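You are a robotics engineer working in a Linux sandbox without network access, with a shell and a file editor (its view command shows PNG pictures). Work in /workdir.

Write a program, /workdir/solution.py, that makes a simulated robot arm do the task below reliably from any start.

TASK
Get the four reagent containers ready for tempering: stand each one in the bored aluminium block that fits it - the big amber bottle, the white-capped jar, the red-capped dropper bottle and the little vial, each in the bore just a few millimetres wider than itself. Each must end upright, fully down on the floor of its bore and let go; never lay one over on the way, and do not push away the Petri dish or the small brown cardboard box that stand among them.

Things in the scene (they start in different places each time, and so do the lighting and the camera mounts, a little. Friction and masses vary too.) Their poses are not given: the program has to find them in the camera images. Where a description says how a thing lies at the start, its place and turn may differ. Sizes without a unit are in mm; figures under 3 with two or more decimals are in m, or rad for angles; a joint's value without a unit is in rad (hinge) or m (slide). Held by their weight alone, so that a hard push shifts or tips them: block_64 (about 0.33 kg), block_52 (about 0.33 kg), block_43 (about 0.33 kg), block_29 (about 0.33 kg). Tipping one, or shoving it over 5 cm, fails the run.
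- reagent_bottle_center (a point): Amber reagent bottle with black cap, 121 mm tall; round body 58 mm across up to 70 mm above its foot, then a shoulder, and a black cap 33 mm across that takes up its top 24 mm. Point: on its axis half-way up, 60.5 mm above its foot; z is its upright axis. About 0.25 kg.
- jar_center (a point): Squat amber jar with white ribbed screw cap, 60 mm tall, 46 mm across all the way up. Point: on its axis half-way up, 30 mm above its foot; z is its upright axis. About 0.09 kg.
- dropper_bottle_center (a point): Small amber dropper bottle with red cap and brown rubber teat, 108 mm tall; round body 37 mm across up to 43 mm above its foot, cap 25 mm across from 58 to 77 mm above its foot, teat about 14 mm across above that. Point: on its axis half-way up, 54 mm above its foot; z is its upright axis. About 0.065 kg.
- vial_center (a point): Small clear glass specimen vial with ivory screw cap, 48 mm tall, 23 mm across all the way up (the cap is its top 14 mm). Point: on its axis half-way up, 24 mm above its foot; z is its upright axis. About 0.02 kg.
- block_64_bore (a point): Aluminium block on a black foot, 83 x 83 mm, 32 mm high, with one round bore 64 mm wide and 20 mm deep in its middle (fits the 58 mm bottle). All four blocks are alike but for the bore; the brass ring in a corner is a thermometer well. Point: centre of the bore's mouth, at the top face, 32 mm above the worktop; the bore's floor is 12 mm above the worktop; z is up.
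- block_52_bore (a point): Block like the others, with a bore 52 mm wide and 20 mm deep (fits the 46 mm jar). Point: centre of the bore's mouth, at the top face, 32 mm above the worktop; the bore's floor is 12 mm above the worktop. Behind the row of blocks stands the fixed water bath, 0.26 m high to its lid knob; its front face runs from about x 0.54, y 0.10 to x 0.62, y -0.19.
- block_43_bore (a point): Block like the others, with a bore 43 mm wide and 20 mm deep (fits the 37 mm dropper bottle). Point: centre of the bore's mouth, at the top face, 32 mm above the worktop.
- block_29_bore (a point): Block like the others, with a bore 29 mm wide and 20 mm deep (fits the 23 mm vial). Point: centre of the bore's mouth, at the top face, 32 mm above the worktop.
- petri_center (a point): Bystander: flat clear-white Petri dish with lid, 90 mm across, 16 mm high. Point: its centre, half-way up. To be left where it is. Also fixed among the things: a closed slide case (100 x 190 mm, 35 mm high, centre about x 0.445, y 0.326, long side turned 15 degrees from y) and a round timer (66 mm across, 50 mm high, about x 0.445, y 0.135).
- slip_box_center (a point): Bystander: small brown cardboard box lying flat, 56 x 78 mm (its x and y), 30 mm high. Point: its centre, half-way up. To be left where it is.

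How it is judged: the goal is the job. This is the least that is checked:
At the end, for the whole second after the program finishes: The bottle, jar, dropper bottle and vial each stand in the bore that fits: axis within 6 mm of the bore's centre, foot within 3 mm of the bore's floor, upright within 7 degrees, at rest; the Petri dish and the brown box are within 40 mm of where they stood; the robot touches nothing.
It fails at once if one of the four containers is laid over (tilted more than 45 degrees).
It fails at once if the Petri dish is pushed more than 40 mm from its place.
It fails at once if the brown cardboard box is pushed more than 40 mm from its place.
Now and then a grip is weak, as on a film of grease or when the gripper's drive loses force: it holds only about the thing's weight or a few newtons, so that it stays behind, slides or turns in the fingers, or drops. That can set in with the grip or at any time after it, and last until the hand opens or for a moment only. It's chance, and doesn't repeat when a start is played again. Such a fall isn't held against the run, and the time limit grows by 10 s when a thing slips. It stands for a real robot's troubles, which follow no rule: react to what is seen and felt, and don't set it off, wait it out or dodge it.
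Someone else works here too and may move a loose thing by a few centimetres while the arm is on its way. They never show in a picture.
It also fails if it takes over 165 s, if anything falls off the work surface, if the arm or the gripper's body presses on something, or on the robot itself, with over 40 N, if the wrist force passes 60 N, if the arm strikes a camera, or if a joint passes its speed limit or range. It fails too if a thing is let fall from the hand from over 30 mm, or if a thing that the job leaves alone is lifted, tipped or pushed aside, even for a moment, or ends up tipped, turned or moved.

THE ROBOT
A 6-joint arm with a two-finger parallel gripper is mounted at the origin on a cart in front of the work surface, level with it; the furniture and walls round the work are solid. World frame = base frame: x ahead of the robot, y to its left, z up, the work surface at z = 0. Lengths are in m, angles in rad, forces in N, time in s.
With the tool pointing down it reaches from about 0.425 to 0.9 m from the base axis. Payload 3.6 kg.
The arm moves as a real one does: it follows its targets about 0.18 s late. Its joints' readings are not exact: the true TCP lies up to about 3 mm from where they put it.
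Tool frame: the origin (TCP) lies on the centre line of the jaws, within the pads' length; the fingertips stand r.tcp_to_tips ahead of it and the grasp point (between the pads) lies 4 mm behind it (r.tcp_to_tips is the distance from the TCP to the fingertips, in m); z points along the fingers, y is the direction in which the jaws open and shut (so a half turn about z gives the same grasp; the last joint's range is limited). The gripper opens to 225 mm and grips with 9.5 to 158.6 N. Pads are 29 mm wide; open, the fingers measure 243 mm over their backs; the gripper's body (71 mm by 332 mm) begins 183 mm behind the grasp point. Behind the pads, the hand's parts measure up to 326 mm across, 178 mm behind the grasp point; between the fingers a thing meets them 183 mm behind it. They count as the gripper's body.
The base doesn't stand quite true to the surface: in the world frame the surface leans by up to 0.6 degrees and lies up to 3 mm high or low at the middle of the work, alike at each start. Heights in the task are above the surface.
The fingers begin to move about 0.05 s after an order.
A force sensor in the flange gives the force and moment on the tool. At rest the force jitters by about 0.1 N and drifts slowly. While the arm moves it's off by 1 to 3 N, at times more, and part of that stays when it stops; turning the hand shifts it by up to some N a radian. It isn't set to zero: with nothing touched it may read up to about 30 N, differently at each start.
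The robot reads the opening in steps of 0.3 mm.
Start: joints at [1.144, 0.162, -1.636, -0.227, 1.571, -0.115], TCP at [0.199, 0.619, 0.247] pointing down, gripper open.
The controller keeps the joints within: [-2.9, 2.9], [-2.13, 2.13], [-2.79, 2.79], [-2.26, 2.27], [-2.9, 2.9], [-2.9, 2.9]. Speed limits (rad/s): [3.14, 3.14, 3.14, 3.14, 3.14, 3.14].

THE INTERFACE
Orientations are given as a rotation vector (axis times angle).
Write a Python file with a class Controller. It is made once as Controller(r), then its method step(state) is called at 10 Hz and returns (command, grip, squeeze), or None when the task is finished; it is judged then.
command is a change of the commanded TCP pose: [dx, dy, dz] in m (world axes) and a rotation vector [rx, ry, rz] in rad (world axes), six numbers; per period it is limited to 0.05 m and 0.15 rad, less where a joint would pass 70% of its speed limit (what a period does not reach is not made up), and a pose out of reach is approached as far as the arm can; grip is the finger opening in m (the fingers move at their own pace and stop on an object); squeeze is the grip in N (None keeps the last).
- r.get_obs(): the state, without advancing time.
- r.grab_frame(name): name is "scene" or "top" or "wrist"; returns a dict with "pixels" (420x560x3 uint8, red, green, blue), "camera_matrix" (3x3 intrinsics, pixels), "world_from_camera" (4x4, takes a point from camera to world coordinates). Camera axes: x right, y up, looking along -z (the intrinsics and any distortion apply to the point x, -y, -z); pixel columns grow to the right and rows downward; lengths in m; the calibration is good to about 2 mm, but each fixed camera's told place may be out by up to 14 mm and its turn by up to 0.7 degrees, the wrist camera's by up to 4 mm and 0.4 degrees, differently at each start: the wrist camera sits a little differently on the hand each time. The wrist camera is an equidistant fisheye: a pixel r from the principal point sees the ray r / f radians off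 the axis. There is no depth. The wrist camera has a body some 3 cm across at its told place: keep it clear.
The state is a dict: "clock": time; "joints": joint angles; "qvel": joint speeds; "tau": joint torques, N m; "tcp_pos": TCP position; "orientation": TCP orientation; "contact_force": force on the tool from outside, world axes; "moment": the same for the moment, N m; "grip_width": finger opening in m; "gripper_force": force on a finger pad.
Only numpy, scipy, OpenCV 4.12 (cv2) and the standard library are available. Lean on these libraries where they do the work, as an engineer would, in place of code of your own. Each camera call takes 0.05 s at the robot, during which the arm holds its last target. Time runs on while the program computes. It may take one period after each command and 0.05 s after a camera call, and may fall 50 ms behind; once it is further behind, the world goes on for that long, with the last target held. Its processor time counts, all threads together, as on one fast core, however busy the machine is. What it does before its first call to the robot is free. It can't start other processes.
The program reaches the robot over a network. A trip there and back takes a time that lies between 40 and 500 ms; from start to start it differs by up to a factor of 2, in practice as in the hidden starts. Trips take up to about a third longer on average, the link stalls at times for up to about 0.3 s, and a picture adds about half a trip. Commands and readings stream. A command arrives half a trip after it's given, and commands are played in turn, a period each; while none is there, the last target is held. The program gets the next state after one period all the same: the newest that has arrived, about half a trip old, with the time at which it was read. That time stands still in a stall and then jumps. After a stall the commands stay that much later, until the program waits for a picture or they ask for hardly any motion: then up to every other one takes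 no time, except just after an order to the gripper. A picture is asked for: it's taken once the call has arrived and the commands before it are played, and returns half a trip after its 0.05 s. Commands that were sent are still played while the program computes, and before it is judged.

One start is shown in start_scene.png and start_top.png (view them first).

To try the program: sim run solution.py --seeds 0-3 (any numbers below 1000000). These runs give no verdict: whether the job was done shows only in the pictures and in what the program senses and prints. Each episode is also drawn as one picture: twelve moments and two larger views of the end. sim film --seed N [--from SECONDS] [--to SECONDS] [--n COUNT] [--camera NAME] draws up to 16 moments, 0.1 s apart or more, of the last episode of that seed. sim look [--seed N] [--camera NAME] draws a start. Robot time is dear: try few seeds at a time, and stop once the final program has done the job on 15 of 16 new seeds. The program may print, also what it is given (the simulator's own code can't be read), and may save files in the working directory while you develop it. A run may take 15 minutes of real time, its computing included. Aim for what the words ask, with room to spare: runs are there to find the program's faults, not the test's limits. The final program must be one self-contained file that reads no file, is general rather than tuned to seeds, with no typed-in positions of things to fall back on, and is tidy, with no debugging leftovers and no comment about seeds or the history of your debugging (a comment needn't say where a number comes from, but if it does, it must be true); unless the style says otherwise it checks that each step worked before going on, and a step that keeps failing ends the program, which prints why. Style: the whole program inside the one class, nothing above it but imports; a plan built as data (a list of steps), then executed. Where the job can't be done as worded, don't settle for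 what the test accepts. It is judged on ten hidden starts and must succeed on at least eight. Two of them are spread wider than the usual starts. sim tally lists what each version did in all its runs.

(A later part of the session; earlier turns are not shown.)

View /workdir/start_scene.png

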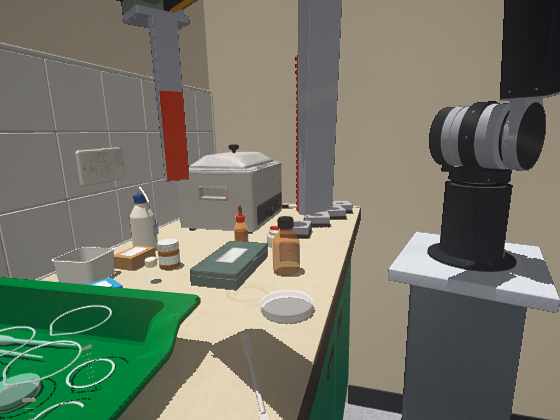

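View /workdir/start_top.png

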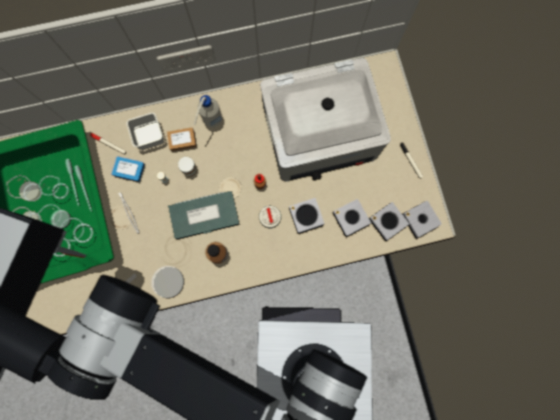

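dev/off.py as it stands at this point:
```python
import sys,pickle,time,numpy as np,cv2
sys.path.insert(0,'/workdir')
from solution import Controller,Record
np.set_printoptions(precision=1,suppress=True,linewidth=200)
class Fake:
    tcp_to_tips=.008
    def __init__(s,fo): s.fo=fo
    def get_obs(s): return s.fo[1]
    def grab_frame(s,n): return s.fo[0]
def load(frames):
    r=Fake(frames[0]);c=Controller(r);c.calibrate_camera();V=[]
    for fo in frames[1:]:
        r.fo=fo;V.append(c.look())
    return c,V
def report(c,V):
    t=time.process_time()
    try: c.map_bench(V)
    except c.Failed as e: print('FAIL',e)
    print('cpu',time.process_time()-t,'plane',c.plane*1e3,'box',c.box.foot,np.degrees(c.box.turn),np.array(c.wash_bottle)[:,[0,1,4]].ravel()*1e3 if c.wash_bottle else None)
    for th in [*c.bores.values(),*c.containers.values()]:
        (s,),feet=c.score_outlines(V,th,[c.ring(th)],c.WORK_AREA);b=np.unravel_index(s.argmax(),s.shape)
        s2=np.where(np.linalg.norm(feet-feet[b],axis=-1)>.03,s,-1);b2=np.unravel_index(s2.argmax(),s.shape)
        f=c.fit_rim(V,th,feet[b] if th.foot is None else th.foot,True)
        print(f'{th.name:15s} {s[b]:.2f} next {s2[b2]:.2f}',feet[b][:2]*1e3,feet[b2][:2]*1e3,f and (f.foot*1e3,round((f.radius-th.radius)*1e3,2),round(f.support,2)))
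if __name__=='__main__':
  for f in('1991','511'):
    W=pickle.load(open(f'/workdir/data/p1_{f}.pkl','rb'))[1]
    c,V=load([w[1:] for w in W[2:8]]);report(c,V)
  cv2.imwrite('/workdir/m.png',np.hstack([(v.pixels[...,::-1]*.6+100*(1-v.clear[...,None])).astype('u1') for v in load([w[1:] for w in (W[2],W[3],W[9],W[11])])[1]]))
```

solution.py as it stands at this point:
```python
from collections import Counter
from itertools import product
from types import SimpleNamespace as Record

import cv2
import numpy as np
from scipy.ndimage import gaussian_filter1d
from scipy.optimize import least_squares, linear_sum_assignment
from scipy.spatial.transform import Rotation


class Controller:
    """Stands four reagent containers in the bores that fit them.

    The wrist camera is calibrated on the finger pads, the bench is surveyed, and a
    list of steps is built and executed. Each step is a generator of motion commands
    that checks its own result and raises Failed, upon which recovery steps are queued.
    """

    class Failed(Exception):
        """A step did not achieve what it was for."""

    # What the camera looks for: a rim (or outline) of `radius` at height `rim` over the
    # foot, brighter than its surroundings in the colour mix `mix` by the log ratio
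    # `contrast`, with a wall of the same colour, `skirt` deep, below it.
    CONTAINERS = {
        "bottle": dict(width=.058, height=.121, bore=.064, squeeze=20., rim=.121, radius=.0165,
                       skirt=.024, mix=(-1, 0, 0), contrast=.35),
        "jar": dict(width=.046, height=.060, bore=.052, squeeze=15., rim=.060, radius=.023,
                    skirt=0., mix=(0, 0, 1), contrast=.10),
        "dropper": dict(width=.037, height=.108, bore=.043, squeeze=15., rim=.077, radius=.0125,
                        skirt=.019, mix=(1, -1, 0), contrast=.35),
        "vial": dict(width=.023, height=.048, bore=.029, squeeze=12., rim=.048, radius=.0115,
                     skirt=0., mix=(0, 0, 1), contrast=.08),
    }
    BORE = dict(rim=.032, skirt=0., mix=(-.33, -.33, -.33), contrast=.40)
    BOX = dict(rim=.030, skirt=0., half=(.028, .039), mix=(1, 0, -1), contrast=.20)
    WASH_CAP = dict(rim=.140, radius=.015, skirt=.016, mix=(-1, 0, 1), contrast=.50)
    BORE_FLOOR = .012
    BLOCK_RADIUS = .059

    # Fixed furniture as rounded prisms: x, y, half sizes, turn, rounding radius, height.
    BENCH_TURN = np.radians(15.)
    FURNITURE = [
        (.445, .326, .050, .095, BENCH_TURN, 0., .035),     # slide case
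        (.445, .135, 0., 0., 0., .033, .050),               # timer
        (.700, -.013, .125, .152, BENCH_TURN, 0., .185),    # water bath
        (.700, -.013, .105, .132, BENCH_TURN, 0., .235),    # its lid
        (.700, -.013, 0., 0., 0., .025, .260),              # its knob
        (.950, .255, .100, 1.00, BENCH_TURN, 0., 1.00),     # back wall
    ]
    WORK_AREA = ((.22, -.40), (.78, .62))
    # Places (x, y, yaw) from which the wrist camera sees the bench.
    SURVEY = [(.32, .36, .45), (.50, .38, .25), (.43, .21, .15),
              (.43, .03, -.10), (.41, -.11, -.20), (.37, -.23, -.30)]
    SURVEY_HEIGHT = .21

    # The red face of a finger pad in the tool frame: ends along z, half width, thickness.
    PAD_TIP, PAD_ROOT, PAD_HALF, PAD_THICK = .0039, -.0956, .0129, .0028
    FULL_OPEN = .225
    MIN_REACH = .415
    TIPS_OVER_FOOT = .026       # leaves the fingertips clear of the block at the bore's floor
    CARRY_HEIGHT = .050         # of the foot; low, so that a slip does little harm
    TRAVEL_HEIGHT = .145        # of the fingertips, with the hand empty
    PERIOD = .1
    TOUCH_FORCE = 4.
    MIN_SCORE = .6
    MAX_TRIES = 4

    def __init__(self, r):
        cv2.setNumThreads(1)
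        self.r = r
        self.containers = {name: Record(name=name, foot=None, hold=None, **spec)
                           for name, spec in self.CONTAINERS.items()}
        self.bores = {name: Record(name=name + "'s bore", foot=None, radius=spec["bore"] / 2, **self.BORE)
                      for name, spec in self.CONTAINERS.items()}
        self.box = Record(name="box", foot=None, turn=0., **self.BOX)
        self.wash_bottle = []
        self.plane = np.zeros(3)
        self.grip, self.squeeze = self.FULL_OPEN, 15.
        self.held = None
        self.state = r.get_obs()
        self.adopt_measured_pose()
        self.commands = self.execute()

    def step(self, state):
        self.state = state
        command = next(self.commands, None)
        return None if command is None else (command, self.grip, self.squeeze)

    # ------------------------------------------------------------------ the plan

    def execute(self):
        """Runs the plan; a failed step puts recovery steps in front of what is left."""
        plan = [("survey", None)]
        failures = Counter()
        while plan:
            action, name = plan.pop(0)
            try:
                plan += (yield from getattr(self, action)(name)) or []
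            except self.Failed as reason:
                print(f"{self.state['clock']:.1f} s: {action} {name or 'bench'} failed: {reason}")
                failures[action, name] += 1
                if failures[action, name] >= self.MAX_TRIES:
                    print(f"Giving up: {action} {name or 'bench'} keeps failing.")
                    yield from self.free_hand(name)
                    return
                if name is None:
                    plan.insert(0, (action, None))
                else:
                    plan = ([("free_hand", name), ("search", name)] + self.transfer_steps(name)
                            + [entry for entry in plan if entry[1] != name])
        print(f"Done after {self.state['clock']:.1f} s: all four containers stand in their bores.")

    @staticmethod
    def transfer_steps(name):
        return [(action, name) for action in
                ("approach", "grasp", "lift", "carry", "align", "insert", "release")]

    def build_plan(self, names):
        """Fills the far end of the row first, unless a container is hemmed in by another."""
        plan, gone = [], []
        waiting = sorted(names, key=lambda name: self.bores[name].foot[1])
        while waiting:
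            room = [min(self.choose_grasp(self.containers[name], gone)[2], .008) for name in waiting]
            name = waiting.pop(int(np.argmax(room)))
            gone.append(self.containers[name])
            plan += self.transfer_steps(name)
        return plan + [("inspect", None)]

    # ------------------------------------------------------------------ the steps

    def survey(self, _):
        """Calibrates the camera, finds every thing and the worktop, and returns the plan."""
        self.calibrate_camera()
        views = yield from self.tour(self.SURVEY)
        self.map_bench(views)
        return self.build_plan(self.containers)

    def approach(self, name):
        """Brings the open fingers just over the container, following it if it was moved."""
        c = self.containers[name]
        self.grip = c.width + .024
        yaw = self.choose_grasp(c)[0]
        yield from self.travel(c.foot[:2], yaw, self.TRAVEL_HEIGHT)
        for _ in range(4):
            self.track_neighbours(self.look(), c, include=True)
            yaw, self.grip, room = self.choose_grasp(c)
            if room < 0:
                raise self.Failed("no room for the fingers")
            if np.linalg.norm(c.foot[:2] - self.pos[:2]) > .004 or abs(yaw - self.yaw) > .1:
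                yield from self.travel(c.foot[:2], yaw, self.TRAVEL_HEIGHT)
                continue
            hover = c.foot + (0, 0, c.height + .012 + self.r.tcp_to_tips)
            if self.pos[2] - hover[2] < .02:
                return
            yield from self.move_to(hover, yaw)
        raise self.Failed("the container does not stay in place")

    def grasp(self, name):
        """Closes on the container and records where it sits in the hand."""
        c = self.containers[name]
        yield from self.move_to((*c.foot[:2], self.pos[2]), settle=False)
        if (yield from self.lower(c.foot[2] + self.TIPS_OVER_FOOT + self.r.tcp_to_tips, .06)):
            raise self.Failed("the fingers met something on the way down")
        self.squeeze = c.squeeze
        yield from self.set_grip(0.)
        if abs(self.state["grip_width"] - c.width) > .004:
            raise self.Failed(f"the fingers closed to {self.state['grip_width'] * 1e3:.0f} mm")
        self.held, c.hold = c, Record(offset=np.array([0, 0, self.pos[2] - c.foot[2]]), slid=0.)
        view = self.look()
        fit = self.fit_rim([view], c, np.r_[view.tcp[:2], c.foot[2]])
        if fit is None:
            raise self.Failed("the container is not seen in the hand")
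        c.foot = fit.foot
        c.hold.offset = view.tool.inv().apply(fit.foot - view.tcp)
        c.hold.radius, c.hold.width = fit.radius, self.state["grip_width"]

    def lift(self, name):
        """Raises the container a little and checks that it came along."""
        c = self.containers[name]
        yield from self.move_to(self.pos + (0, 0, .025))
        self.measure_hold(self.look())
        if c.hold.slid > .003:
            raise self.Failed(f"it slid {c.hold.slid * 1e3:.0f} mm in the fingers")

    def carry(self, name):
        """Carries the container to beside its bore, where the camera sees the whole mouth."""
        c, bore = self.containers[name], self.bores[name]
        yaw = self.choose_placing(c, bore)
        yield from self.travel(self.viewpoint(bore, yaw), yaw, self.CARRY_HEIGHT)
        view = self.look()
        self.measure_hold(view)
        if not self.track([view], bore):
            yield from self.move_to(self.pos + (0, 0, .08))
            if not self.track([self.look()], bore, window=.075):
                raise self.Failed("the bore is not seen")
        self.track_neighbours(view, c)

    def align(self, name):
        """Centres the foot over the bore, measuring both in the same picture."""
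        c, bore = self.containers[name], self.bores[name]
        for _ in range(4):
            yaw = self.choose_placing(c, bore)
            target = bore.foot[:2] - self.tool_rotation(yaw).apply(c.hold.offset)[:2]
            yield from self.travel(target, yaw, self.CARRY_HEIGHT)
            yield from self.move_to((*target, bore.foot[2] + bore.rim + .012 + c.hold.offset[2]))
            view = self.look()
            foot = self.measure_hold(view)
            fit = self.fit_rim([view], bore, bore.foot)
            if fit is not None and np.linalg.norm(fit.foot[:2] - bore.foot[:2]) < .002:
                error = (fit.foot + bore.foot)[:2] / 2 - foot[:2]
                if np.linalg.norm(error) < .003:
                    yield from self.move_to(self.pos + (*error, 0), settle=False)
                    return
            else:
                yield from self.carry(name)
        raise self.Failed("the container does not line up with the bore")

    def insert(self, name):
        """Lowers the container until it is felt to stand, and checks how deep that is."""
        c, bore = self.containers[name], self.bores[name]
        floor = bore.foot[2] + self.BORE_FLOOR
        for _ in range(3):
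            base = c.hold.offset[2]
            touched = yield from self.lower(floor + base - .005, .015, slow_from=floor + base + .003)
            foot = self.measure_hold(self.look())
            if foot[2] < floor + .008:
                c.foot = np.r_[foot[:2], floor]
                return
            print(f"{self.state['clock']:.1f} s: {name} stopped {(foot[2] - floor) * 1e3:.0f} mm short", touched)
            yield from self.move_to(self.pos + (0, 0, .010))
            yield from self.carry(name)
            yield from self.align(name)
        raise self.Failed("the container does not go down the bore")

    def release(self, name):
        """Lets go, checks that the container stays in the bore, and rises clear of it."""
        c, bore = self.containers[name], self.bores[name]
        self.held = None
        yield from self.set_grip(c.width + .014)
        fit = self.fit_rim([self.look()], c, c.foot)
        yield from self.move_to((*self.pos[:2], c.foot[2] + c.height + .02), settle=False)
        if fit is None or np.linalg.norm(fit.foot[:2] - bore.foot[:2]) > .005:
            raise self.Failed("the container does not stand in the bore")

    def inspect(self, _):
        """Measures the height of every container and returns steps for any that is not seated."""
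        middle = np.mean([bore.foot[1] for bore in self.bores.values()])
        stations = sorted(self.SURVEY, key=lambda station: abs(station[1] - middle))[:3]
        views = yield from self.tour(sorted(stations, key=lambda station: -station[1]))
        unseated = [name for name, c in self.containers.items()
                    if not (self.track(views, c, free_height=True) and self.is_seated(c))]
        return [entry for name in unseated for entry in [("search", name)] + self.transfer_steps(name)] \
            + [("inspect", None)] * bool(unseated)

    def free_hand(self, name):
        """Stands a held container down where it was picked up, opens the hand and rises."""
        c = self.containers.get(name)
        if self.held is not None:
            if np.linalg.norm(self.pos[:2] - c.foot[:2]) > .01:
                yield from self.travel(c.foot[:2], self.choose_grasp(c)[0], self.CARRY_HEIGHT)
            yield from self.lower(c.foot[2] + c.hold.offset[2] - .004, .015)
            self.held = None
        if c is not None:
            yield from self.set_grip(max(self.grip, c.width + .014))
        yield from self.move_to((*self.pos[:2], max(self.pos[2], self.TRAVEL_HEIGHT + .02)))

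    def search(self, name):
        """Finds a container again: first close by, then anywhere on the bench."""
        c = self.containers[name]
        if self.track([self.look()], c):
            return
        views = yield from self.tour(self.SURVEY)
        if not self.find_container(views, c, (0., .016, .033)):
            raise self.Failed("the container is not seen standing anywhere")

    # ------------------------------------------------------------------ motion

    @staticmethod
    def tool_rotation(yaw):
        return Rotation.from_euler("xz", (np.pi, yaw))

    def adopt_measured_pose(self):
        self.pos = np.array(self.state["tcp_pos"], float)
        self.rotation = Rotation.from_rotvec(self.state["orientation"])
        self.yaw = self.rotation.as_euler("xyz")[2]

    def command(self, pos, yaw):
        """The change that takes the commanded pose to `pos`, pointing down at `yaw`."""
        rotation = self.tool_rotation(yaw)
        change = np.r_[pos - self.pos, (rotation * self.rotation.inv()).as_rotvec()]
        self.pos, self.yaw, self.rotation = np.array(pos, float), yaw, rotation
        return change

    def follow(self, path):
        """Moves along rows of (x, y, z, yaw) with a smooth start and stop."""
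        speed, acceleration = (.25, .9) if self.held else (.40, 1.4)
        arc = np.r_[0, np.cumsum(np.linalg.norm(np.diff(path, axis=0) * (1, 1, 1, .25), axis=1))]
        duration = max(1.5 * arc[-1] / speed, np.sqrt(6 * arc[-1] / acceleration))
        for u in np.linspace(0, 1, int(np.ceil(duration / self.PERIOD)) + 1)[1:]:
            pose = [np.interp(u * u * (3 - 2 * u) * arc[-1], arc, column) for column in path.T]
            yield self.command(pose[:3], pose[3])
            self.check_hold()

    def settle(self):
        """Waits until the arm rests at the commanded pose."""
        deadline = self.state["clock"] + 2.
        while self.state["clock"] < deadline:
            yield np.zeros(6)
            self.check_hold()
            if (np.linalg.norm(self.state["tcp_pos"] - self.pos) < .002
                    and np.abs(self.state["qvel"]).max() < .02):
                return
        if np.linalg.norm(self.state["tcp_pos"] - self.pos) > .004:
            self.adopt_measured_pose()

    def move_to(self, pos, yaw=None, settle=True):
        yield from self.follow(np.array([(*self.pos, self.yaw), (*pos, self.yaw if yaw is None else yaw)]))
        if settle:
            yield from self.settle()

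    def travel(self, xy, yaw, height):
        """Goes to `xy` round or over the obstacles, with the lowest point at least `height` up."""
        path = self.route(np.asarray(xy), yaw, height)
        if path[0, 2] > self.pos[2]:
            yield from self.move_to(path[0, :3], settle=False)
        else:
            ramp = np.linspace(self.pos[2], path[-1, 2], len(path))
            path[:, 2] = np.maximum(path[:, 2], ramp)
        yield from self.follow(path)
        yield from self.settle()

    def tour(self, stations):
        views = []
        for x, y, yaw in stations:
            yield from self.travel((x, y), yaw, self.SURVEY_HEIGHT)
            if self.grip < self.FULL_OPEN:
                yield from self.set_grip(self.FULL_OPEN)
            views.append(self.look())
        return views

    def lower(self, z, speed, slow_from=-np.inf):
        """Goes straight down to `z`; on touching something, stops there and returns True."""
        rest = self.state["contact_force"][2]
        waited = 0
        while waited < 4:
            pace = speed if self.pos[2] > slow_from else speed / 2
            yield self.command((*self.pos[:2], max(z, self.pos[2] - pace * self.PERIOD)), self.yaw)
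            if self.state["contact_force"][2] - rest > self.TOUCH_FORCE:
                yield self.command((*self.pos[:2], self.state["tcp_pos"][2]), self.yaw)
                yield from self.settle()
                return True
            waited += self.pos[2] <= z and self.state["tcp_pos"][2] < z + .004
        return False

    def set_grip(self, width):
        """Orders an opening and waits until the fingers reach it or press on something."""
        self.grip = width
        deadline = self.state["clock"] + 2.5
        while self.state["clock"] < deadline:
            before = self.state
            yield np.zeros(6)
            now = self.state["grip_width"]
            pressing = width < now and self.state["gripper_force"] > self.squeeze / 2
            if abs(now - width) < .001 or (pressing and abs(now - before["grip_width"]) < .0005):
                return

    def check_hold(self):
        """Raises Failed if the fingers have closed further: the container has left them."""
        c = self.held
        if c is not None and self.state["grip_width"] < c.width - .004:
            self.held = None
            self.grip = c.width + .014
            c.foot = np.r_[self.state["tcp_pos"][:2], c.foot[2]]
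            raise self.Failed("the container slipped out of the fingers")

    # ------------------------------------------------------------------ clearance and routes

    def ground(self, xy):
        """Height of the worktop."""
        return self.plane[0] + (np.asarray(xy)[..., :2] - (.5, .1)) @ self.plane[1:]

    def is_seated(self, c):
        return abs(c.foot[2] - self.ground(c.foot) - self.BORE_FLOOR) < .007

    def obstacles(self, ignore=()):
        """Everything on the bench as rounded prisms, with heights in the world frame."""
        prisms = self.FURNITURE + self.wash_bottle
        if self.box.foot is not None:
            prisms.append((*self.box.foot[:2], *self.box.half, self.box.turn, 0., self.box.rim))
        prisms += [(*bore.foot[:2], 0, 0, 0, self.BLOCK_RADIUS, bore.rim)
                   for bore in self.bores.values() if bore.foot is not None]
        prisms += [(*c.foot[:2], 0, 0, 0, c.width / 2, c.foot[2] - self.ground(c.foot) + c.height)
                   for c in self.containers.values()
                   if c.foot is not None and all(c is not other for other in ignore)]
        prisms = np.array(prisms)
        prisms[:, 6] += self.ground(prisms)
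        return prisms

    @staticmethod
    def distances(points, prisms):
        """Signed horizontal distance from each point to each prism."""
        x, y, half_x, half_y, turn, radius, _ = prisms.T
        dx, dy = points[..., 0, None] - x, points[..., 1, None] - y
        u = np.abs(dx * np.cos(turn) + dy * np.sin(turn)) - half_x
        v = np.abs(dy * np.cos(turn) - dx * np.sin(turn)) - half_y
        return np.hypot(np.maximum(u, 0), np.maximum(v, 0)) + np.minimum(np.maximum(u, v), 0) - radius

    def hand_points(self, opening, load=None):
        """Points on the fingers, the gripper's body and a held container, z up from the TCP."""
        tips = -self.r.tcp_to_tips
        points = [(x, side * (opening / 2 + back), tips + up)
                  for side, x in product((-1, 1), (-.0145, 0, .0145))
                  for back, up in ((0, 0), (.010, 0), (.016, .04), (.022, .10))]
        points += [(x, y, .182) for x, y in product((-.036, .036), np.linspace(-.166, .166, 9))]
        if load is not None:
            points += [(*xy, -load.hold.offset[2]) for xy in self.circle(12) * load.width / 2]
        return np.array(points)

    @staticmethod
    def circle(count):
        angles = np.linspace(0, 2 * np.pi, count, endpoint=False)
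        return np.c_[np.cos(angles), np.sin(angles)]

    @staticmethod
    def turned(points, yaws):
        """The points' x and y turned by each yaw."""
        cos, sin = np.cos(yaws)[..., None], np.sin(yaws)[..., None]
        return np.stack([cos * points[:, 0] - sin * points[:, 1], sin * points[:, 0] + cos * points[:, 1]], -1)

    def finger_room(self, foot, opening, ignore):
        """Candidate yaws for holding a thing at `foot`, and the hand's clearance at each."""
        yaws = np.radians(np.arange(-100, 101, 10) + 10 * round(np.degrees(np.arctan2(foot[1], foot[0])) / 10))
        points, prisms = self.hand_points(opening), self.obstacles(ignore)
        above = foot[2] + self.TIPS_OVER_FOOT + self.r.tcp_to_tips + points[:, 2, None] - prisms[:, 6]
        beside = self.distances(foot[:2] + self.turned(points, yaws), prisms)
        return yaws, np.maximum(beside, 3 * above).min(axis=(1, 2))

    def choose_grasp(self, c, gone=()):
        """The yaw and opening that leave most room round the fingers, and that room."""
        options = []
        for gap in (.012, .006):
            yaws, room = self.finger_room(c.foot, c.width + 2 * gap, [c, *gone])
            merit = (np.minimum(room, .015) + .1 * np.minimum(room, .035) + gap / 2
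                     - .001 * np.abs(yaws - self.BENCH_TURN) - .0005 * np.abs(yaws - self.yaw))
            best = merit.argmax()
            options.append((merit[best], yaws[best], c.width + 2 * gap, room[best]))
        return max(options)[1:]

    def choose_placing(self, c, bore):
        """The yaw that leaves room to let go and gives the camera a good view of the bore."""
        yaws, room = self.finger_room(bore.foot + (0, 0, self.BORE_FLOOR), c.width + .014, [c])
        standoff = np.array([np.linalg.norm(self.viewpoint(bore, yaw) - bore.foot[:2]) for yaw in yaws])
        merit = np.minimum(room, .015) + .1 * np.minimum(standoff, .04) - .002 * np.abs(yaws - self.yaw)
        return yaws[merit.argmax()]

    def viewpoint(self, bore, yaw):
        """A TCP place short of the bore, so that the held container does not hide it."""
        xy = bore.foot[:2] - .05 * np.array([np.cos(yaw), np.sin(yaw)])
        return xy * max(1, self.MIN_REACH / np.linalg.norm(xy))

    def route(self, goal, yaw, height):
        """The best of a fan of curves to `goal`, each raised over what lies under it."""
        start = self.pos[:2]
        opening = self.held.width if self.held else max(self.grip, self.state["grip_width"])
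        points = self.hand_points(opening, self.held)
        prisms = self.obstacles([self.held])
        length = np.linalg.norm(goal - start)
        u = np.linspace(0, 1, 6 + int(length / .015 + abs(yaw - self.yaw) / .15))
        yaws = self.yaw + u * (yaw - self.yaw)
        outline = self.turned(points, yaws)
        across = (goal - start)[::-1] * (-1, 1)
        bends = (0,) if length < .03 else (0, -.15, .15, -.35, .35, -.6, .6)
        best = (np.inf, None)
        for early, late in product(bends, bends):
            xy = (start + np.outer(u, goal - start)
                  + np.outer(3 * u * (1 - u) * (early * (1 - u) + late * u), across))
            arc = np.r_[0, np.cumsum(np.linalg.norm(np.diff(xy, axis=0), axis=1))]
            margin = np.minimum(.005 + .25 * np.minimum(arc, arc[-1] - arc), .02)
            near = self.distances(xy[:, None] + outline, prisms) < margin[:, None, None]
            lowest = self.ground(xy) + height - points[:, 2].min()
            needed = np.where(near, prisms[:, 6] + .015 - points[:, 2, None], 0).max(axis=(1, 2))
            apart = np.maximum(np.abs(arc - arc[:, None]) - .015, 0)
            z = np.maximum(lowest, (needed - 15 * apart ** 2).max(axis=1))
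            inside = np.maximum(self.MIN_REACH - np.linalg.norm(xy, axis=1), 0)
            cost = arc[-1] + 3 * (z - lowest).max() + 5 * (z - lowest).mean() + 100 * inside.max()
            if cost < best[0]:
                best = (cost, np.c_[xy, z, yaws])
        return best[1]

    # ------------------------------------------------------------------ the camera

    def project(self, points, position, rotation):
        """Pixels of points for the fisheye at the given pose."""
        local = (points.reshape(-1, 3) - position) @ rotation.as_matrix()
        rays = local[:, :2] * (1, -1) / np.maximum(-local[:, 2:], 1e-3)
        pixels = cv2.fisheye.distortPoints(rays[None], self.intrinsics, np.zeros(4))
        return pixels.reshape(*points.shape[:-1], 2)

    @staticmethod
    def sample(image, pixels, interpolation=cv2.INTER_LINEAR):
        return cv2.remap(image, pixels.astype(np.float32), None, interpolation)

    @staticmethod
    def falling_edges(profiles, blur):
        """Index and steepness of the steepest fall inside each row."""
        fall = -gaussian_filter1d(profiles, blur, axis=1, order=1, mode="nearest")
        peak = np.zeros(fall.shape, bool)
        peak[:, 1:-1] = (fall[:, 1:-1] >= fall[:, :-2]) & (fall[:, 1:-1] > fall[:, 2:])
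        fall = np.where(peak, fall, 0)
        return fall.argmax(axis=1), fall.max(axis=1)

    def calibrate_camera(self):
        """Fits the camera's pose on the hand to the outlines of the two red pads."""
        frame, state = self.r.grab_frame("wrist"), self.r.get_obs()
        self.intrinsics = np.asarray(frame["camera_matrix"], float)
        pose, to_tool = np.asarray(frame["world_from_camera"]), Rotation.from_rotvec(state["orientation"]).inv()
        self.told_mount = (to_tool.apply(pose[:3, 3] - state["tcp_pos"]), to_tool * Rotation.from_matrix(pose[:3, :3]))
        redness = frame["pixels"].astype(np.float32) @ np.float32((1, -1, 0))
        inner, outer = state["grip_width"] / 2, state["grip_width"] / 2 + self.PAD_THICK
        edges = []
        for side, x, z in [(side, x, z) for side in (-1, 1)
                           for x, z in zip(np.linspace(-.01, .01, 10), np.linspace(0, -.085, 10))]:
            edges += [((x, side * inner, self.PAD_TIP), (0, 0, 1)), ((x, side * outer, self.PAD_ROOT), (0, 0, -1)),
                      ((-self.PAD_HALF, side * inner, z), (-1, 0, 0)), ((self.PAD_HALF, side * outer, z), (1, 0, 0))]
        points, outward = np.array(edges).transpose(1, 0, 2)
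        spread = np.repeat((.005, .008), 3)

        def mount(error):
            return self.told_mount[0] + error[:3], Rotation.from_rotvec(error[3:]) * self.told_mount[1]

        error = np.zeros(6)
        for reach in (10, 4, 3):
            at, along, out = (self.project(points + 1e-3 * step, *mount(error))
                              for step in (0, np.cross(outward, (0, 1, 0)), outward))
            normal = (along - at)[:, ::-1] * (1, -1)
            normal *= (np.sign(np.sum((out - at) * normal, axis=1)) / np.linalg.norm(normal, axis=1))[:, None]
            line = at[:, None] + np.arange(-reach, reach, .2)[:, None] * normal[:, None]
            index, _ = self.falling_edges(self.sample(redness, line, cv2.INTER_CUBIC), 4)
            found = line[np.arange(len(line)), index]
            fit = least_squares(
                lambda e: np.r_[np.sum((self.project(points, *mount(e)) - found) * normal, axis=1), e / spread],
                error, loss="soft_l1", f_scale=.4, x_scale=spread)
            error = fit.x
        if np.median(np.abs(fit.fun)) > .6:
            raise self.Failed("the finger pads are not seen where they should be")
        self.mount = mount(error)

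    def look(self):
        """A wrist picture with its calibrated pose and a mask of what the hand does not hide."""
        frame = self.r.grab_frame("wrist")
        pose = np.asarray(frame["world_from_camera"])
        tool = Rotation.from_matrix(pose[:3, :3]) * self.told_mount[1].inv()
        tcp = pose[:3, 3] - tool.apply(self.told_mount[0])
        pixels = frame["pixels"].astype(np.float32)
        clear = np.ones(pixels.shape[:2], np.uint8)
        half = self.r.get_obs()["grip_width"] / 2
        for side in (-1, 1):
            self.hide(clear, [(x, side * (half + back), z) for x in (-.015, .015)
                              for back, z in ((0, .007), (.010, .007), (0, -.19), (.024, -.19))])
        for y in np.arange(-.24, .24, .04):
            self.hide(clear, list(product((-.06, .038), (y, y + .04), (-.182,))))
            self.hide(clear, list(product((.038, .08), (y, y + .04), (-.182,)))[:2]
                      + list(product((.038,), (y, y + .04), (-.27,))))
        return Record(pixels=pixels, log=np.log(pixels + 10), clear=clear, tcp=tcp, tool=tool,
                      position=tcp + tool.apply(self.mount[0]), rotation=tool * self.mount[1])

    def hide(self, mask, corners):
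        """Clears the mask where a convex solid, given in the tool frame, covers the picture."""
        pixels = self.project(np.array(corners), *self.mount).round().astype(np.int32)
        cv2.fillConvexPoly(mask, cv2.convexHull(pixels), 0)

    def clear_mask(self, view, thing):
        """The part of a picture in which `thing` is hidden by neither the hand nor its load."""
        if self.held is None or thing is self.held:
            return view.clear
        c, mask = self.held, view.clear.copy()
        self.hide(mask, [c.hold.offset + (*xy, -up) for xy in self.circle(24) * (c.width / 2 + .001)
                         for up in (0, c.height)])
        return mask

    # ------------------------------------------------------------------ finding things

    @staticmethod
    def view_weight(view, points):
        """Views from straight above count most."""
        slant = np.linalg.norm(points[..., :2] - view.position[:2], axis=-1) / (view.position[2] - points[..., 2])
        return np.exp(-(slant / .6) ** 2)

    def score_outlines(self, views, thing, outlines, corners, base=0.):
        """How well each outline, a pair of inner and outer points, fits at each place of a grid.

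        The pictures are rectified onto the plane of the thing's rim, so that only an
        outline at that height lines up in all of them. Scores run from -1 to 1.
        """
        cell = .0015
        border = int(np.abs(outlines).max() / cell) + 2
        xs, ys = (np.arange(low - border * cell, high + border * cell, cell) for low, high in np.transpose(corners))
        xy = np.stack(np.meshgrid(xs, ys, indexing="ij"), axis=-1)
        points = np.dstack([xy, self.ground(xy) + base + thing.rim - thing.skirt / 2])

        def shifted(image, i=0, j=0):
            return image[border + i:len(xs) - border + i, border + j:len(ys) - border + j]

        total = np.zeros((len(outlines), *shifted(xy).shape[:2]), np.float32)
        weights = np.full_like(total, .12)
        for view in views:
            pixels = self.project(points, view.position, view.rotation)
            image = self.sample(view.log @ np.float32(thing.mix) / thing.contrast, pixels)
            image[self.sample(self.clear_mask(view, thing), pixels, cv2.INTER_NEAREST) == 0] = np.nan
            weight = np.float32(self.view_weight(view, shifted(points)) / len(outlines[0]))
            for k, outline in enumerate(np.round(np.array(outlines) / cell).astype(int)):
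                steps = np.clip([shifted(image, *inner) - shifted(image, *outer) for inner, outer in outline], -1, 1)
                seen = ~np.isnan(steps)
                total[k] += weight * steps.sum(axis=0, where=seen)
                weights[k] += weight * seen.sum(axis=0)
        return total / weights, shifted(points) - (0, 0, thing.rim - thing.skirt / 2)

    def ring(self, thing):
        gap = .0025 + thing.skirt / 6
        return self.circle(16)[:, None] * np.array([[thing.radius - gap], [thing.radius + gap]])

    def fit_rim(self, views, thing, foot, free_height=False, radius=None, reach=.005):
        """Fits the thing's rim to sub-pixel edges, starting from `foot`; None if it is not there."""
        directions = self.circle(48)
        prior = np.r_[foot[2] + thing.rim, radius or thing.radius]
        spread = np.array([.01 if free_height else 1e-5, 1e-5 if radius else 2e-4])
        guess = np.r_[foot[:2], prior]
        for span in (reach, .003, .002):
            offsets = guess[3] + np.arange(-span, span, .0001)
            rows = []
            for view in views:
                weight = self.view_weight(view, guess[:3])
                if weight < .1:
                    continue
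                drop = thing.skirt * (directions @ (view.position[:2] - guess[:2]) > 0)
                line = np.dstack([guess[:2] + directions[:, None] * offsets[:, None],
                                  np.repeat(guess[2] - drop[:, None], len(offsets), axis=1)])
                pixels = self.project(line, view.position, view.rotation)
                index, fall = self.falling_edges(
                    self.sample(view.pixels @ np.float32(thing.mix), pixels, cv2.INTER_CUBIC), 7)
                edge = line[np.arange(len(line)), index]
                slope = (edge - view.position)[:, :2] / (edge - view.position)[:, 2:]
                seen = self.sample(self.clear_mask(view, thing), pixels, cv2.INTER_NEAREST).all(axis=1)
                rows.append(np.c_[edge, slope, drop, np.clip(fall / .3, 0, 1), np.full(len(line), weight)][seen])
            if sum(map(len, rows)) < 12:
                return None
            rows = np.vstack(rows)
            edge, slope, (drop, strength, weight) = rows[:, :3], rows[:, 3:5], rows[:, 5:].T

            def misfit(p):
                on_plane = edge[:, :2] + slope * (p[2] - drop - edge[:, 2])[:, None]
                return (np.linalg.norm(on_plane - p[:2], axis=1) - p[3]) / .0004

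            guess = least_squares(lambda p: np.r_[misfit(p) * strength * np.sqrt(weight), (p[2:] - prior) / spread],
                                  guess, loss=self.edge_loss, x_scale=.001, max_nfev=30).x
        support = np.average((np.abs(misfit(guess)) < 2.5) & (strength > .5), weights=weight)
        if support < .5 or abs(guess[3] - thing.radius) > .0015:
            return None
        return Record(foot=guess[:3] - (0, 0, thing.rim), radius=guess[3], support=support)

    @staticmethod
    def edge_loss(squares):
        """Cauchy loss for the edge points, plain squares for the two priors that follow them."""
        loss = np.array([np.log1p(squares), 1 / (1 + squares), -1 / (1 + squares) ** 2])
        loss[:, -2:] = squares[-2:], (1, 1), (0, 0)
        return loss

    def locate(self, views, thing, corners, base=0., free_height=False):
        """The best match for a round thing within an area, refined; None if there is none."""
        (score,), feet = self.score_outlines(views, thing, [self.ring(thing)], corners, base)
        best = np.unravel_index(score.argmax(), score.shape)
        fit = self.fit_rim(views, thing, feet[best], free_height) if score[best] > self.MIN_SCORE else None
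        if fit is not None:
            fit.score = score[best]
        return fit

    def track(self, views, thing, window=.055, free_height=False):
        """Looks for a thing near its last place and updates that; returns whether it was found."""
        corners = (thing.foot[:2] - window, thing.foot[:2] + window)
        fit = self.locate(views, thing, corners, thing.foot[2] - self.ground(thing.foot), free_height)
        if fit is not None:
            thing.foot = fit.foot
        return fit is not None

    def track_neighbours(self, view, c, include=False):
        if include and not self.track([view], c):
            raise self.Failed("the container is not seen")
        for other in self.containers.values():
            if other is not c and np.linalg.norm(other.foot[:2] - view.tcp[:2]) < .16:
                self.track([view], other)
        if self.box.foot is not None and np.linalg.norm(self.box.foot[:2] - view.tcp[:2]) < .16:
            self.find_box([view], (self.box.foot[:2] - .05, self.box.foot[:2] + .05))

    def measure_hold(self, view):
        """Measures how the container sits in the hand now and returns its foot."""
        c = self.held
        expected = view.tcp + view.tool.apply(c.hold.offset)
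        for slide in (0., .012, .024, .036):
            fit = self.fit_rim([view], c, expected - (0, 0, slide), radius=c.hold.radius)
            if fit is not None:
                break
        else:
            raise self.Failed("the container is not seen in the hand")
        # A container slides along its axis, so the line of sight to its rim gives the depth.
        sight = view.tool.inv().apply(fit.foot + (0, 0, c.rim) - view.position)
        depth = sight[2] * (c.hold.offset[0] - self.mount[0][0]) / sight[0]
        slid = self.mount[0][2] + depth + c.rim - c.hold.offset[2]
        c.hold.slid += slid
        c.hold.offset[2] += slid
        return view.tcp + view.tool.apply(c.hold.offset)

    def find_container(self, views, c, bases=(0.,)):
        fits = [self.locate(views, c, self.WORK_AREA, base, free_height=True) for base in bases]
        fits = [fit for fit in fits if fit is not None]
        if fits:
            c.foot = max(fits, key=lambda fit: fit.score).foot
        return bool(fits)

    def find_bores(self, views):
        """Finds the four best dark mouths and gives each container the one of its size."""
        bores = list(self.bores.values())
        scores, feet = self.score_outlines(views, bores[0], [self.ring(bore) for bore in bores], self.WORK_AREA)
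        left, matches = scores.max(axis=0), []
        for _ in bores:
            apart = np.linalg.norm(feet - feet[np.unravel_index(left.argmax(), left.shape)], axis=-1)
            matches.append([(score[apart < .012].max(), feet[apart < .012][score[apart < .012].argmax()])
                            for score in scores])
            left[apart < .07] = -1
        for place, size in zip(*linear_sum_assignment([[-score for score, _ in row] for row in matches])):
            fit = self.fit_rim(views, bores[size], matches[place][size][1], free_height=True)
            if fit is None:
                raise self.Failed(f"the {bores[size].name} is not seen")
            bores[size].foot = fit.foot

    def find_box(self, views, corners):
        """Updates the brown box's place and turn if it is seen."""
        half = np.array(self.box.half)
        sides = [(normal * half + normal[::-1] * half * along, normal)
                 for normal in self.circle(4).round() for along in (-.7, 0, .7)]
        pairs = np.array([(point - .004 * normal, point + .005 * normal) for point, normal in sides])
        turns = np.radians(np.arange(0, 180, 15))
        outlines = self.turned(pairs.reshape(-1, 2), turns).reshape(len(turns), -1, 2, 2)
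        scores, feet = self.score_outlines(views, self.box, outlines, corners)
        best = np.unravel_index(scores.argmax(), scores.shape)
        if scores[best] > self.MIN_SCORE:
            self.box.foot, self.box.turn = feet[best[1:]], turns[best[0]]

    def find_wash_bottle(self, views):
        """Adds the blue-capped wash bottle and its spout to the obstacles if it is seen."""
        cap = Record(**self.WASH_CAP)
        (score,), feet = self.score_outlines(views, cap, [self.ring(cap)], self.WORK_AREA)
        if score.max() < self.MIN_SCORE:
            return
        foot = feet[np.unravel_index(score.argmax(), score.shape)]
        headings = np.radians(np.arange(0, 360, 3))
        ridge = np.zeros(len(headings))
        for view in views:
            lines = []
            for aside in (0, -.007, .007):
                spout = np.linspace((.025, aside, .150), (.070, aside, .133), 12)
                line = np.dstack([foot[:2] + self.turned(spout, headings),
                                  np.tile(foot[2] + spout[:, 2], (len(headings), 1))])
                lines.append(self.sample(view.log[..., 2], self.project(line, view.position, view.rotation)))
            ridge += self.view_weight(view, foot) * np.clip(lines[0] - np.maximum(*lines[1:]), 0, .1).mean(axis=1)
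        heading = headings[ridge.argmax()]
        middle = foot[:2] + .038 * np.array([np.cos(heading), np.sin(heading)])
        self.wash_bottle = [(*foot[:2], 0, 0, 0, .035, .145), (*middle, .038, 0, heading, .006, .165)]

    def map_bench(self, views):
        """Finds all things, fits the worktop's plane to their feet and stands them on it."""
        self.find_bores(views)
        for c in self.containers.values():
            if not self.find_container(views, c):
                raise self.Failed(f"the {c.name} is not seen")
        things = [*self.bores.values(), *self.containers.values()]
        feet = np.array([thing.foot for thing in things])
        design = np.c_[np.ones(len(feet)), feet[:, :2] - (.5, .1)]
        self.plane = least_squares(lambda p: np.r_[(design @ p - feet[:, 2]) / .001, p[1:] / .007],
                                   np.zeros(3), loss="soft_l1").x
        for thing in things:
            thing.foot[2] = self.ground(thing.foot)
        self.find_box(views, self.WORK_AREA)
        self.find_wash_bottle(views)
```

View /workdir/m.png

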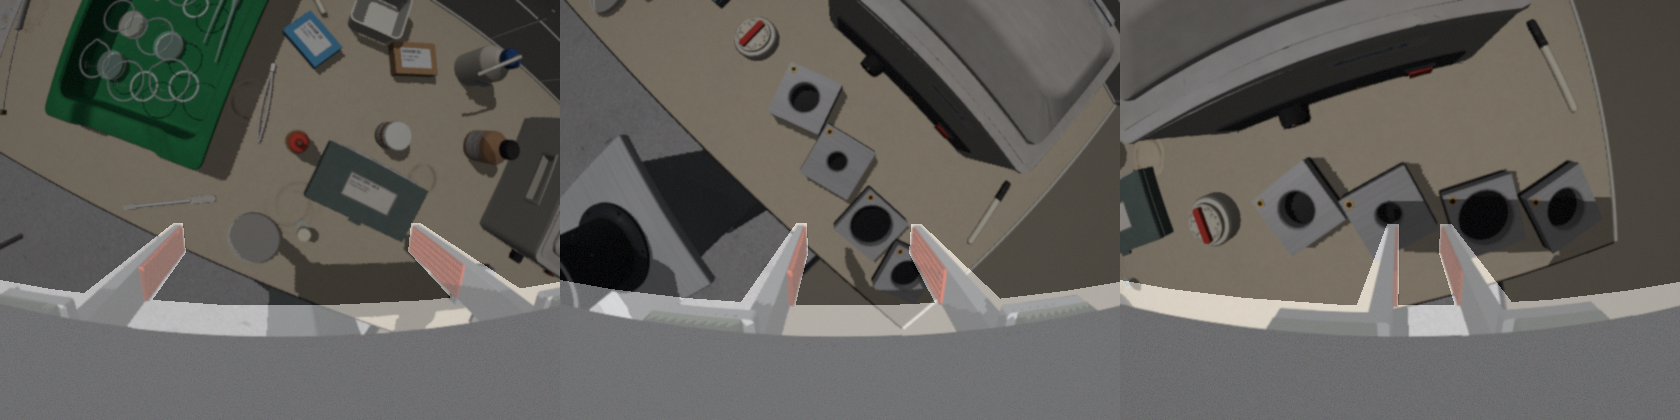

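```bash
cd /workdir; python3 - <<'E'
import re
s=open('solution.py').read()
a=s.index('    def score_outlines'); b=s.index('    def ring(')
s=s[:a]+'''    def score_outlines(self, views, thing, outlines, corners, base=0.):
        """How well each outline, as pairs of inner and outer points, fits at each place of a grid.

        The pictures are rectified onto the plane of the thing's rim, so that only an
        outline at that height lines up in all of them. Scores run from -1 to 1.
        """
        cell = .0015
        outlines = np.round(np.array(outlines) / cell).astype(int)
        border = np.abs(outlines).max()
        xs, ys = (np.arange(low - border * cell, high + border * cell, cell) for low, high in np.transpose(corners))
        foot_z = self.ground(np.mean(corners, axis=0)) + base
        z = foot_z + thing.rim - thing.skirt / 2

        def shifted(image, i=0, j=0):
            return image[border + i:len(xs) - border + i, border + j:len(ys) - border + j]

        feet = shifted(np.dstack(np.broadcast_arrays(xs[:, None], ys, foot_z))).astype(np.float32)
        total = np.zeros((len(outlines), *feet.shape[:2]), np.float32)
        weights = np.full_like(total, .12 * outlines.shape[1])
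        for view in views:
            weight = self.view_weight(view, feet).astype(np.float32)
            if weight.max() < .2:
                continue
            # A virtual camera that looks straight down, with one pixel to a grid cell.
            focal = (view.position[2] - z) / cell
            column, row = (view.position[1] - ys[0]) / cell, (view.position[0] - xs[0]) / cell
            turn = np.array([[0, 1, 0], [1, 0, 0], [0, 0, -1]]) @ view.rotation.as_matrix() * (1, -1, -1)
            maps = cv2.fisheye.initUndistortRectifyMap(
                self.intrinsics, np.zeros(4), turn, np.array([[focal, 0, column], [0, focal, row], [0, 0, 1]]),
                (len(ys), len(xs)), cv2.CV_32FC1)
            image = cv2.remap(view.log @ np.float32(thing.mix) / thing.contrast, *maps, cv2.INTER_LINEAR)
            clear = cv2.remap(self.clear_mask(view, thing), *maps, cv2.INTER_NEAREST)
            for k, outline in enumerate(outlines):
                steps, count = np.zeros_like(weight), np.zeros(weight.shape, np.uint8)
                for inner, outer in outline:
                    seen = shifted(clear, *inner) & shifted(clear, *outer)
                    cv2.accumulate(np.clip(shifted(image, *inner) - shifted(image, *outer), -1, 1), steps, seen)
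                    count += seen
                total[k] += weight * steps
                weights[k] += weight * count
        return total / weights, feet

'''+s[b:]
s=s.replace('''    WORK_AREA = ((.22, -.40), (.78, .62))
''','''    # Corners of the parts of the bench that are searched.
    BLOCK_AREA = ((.30, -.40), (.64, .16))
    CONTAINER_AREA = ((.22, .04), (.80, .62))
    WHOLE_AREA = ((.22, -.40), (.80, .62))
''')
s=s.replace("[self.ring(bore) for bore in bores], self.WORK_AREA","[self.ring(bore) for bore in bores], self.BLOCK_AREA")
s=s.replace("self.WORK_AREA, base, free","area, base, free").replace("views, c, bases=(0.,))","views, c, area, bases=(0.,))").replace("find_container(views, c, (0.","find_container(views, c, self.WHOLE_AREA, (0.").replace("find_container(views, c)","find_container(views, c, self.CONTAINER_AREA)").replace("self.WORK_AREA","self.CONTAINER_AREA")
s=s.replace("radius=.0165","radius=.0155").replace("radius=.023,","radius=.0223,").replace("radius=.0125","radius=.012").replace("radius=.0115","radius=.0108")
s=s.replace("WASH_CAP = dict(rim=.140, radius=.015, skirt=.016, mix=(-1, 0, 1), contrast=.50)","WASH_CAP = dict(rim=.140, radius=.016, skirt=.016, mix=(-1, 0, 1), contrast=.50)")
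a=s.index('    def locate('); b=s.index('    def track(')
s=s[:a]+'''    def locate(self, views, thing, corners, base=0., free_height=False):
        """The best match for a round thing within an area, refined; None if there is none."""
        (score,), feet = self.score_outlines(views, thing, [self.ring(thing)], corners, base)
        fits, threshold = [], max(self.MIN_SCORE, score.max() - .15)
        for _ in range(4):
            best = np.unravel_index(score.argmax(), score.shape)
            if score[best] < threshold:
                break
            fit = self.fit_rim(views, thing, feet[best], free_height)
            if fit is not None:
                fit.score = score[best] * fit.support
                fits.append(fit)
            score[np.linalg.norm(feet - feet[best], axis=-1) < .015] = -1
        return max(fits, key=lambda fit: fit.score, default=None)

'''+s[b:]
s=s.replace("guess = np.r_[foot[:2], prior]","guess = np.r_[foot[:2], prior].astype(float)")
open('solution.py','w').write(s)
E
sed -i "s/c.WORK_AREA/(c.BLOCK_AREA if 'bore' in th.name else c.CONTAINER_AREA)/" dev/off.py
cat >> dev/off.py <<'E'
  import cProfile;cProfile.run('c.map_bench(V)','/tmp/p');import pstats;pstats.Stats('/tmp/p').sort_stats('tottime').print_stats(8)
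  cap=Record(**c.WASH_CAP)
  for rim in(.13,.135,.14,.145):
    cap.rim=rim;(s,),feet=c.score_outlines(V,cap,[c.ring(cap)],c.CONTAINER_AREA);print(rim,s.max())
E
python3 dev/off.py
```

```text
cpu 1.3027409989999998 plane [-3.7  0.6  5.3] box [ 0.7  0.4 -0. ] 45.0 [ 751.   317.5    0.   717.1  334.8 2670.4]
bottle's bore   0.86 next 0.35 [ 430.5 -295. ] [ 474. -103.] (array([ 429.4, -295.1,   -6.4]), np.float64(-0.16), np.float64(1.0))
jar's bore      0.93 next 0.56 [ 483.  -101.5] [ 432. -292.] (array([ 483.1, -101.4,   -5.3]), np.float64(-0.04), np.float64(0.94))
dropper's bore  0.93 next 0.61 [466.5  -2.5] [484.5 -97. ] (array([466.6,  -2.4,  -4.2]), np.float64(-0.13), np.float64(0.94))
vial's bore     0.82 next 0.52 [ 421.5 -193. ] [463.5   5. ] (array([ 420.5, -193.6,   -5.2]), np.float64(-0.35), np.float64(0.84))
bottle          0.96 next 0.73 [562.  341.5] [758.5 319. ] (array([563.7, 342. ,  -2.7]), np.float64(-0.41), np.float64(0.79))
jar             0.95 next 0.63 [529. 463.] [571.  536.5] (array([530.1, 461.1,  -4. ]), np.float64(-0.2), np.float64(0.85))
dropper         0.69 next 0.48 [658.  212.5] [569.5 535. ] (array([656.6, 213.3,   5.2]), np.float64(-0.6), np.float64(0.66))
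vial            0.81 next 0.71 [349.  236.5] [434.5 145. ] (array([347.3, 237.3,  -1.4]), np.float64(-0.27), np.float64(0.95))
cpu 1.233371311 plane [-3.3 -4.1  8.7] box [ 0.7  0.4 -0. ] 45.0 [ 749.5  317.5    0.   714.8  333.  2722.7]
bottle's bore   0.84 next 0.37 [ 450. -196.] [466.5  -1. ] (array([ 447.5, -196.6,   -6.9]), np.float64(-0.34), np.float64(0.91))
jar's bore      0.80 next 0.79 [ 459.  -296.5] [ 450.  -194.5] (array([ 458.1, -297.3,   -7. ]), np.float64(-0.33), np.float64(0.95))
dropper's bore  0.91 next 0.82 [459.  14.] [ 460.5 -290.5] (array([458. ,  14.3,  -3.1]), np.float64(-0.13), np.float64(0.92))
vial's bore     0.88 next 0.63 [453.  -89.5] [459.   24.5] (array([452.5, -88.1,  -2.8]), np.float64(-0.06), np.float64(0.94))
bottle          0.94 next 0.72 [652.  215.5] [754.  320.5] (array([652.5, 215.6,  -3. ]), np.float64(-0.38), np.float64(0.72))
jar             0.96 next 0.60 [541.  359.5] [569.5 535. ] (array([541.2, 359.7,  -3.6]), np.float64(-0.05), np.float64(0.86))
dropper         0.93 next 0.48 [430. 469.] [569.5 535. ] (array([429.5, 468.7,   0.6]), np.float64(-0.36), np.float64(0.68))
vial            0.91 next 0.72 [325. 367.] [452.5 121. ] (array([326.8, 365.9,  -0.7]), np.float64(-0.23), np.float64(0.81))
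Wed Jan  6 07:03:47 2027    /tmp/p

         246585 function calls (246212 primitive calls) in 1.459 seconds

   Ordered by: internal time
   List reduced from 270 to 8 due to restriction <8>

   ncalls  tottime  percall  cumtime  percall filename:lineno(function)
        7    0.301    0.043    0.900    0.129 /workdir/solution.py:594(score_outlines)
       35    0.141    0.004    0.141    0.004 {initUndistortRectifyMap}
     5523    0.136    0.000    0.136    0.000 {method 'reduce' of 'numpy.ufunc' objects}
      160    0.089    0.001    0.204    0.001 /workdir/solution.py:588(view_weight)
     1440    0.087    0.000    0.087    0.000 {accumulate}
      235    0.063    0.000    0.063    0.000 {remap}


0.13 0.6080832
0.135 0.6578415
0.14 0.70353305
0.145 0.7559649
```

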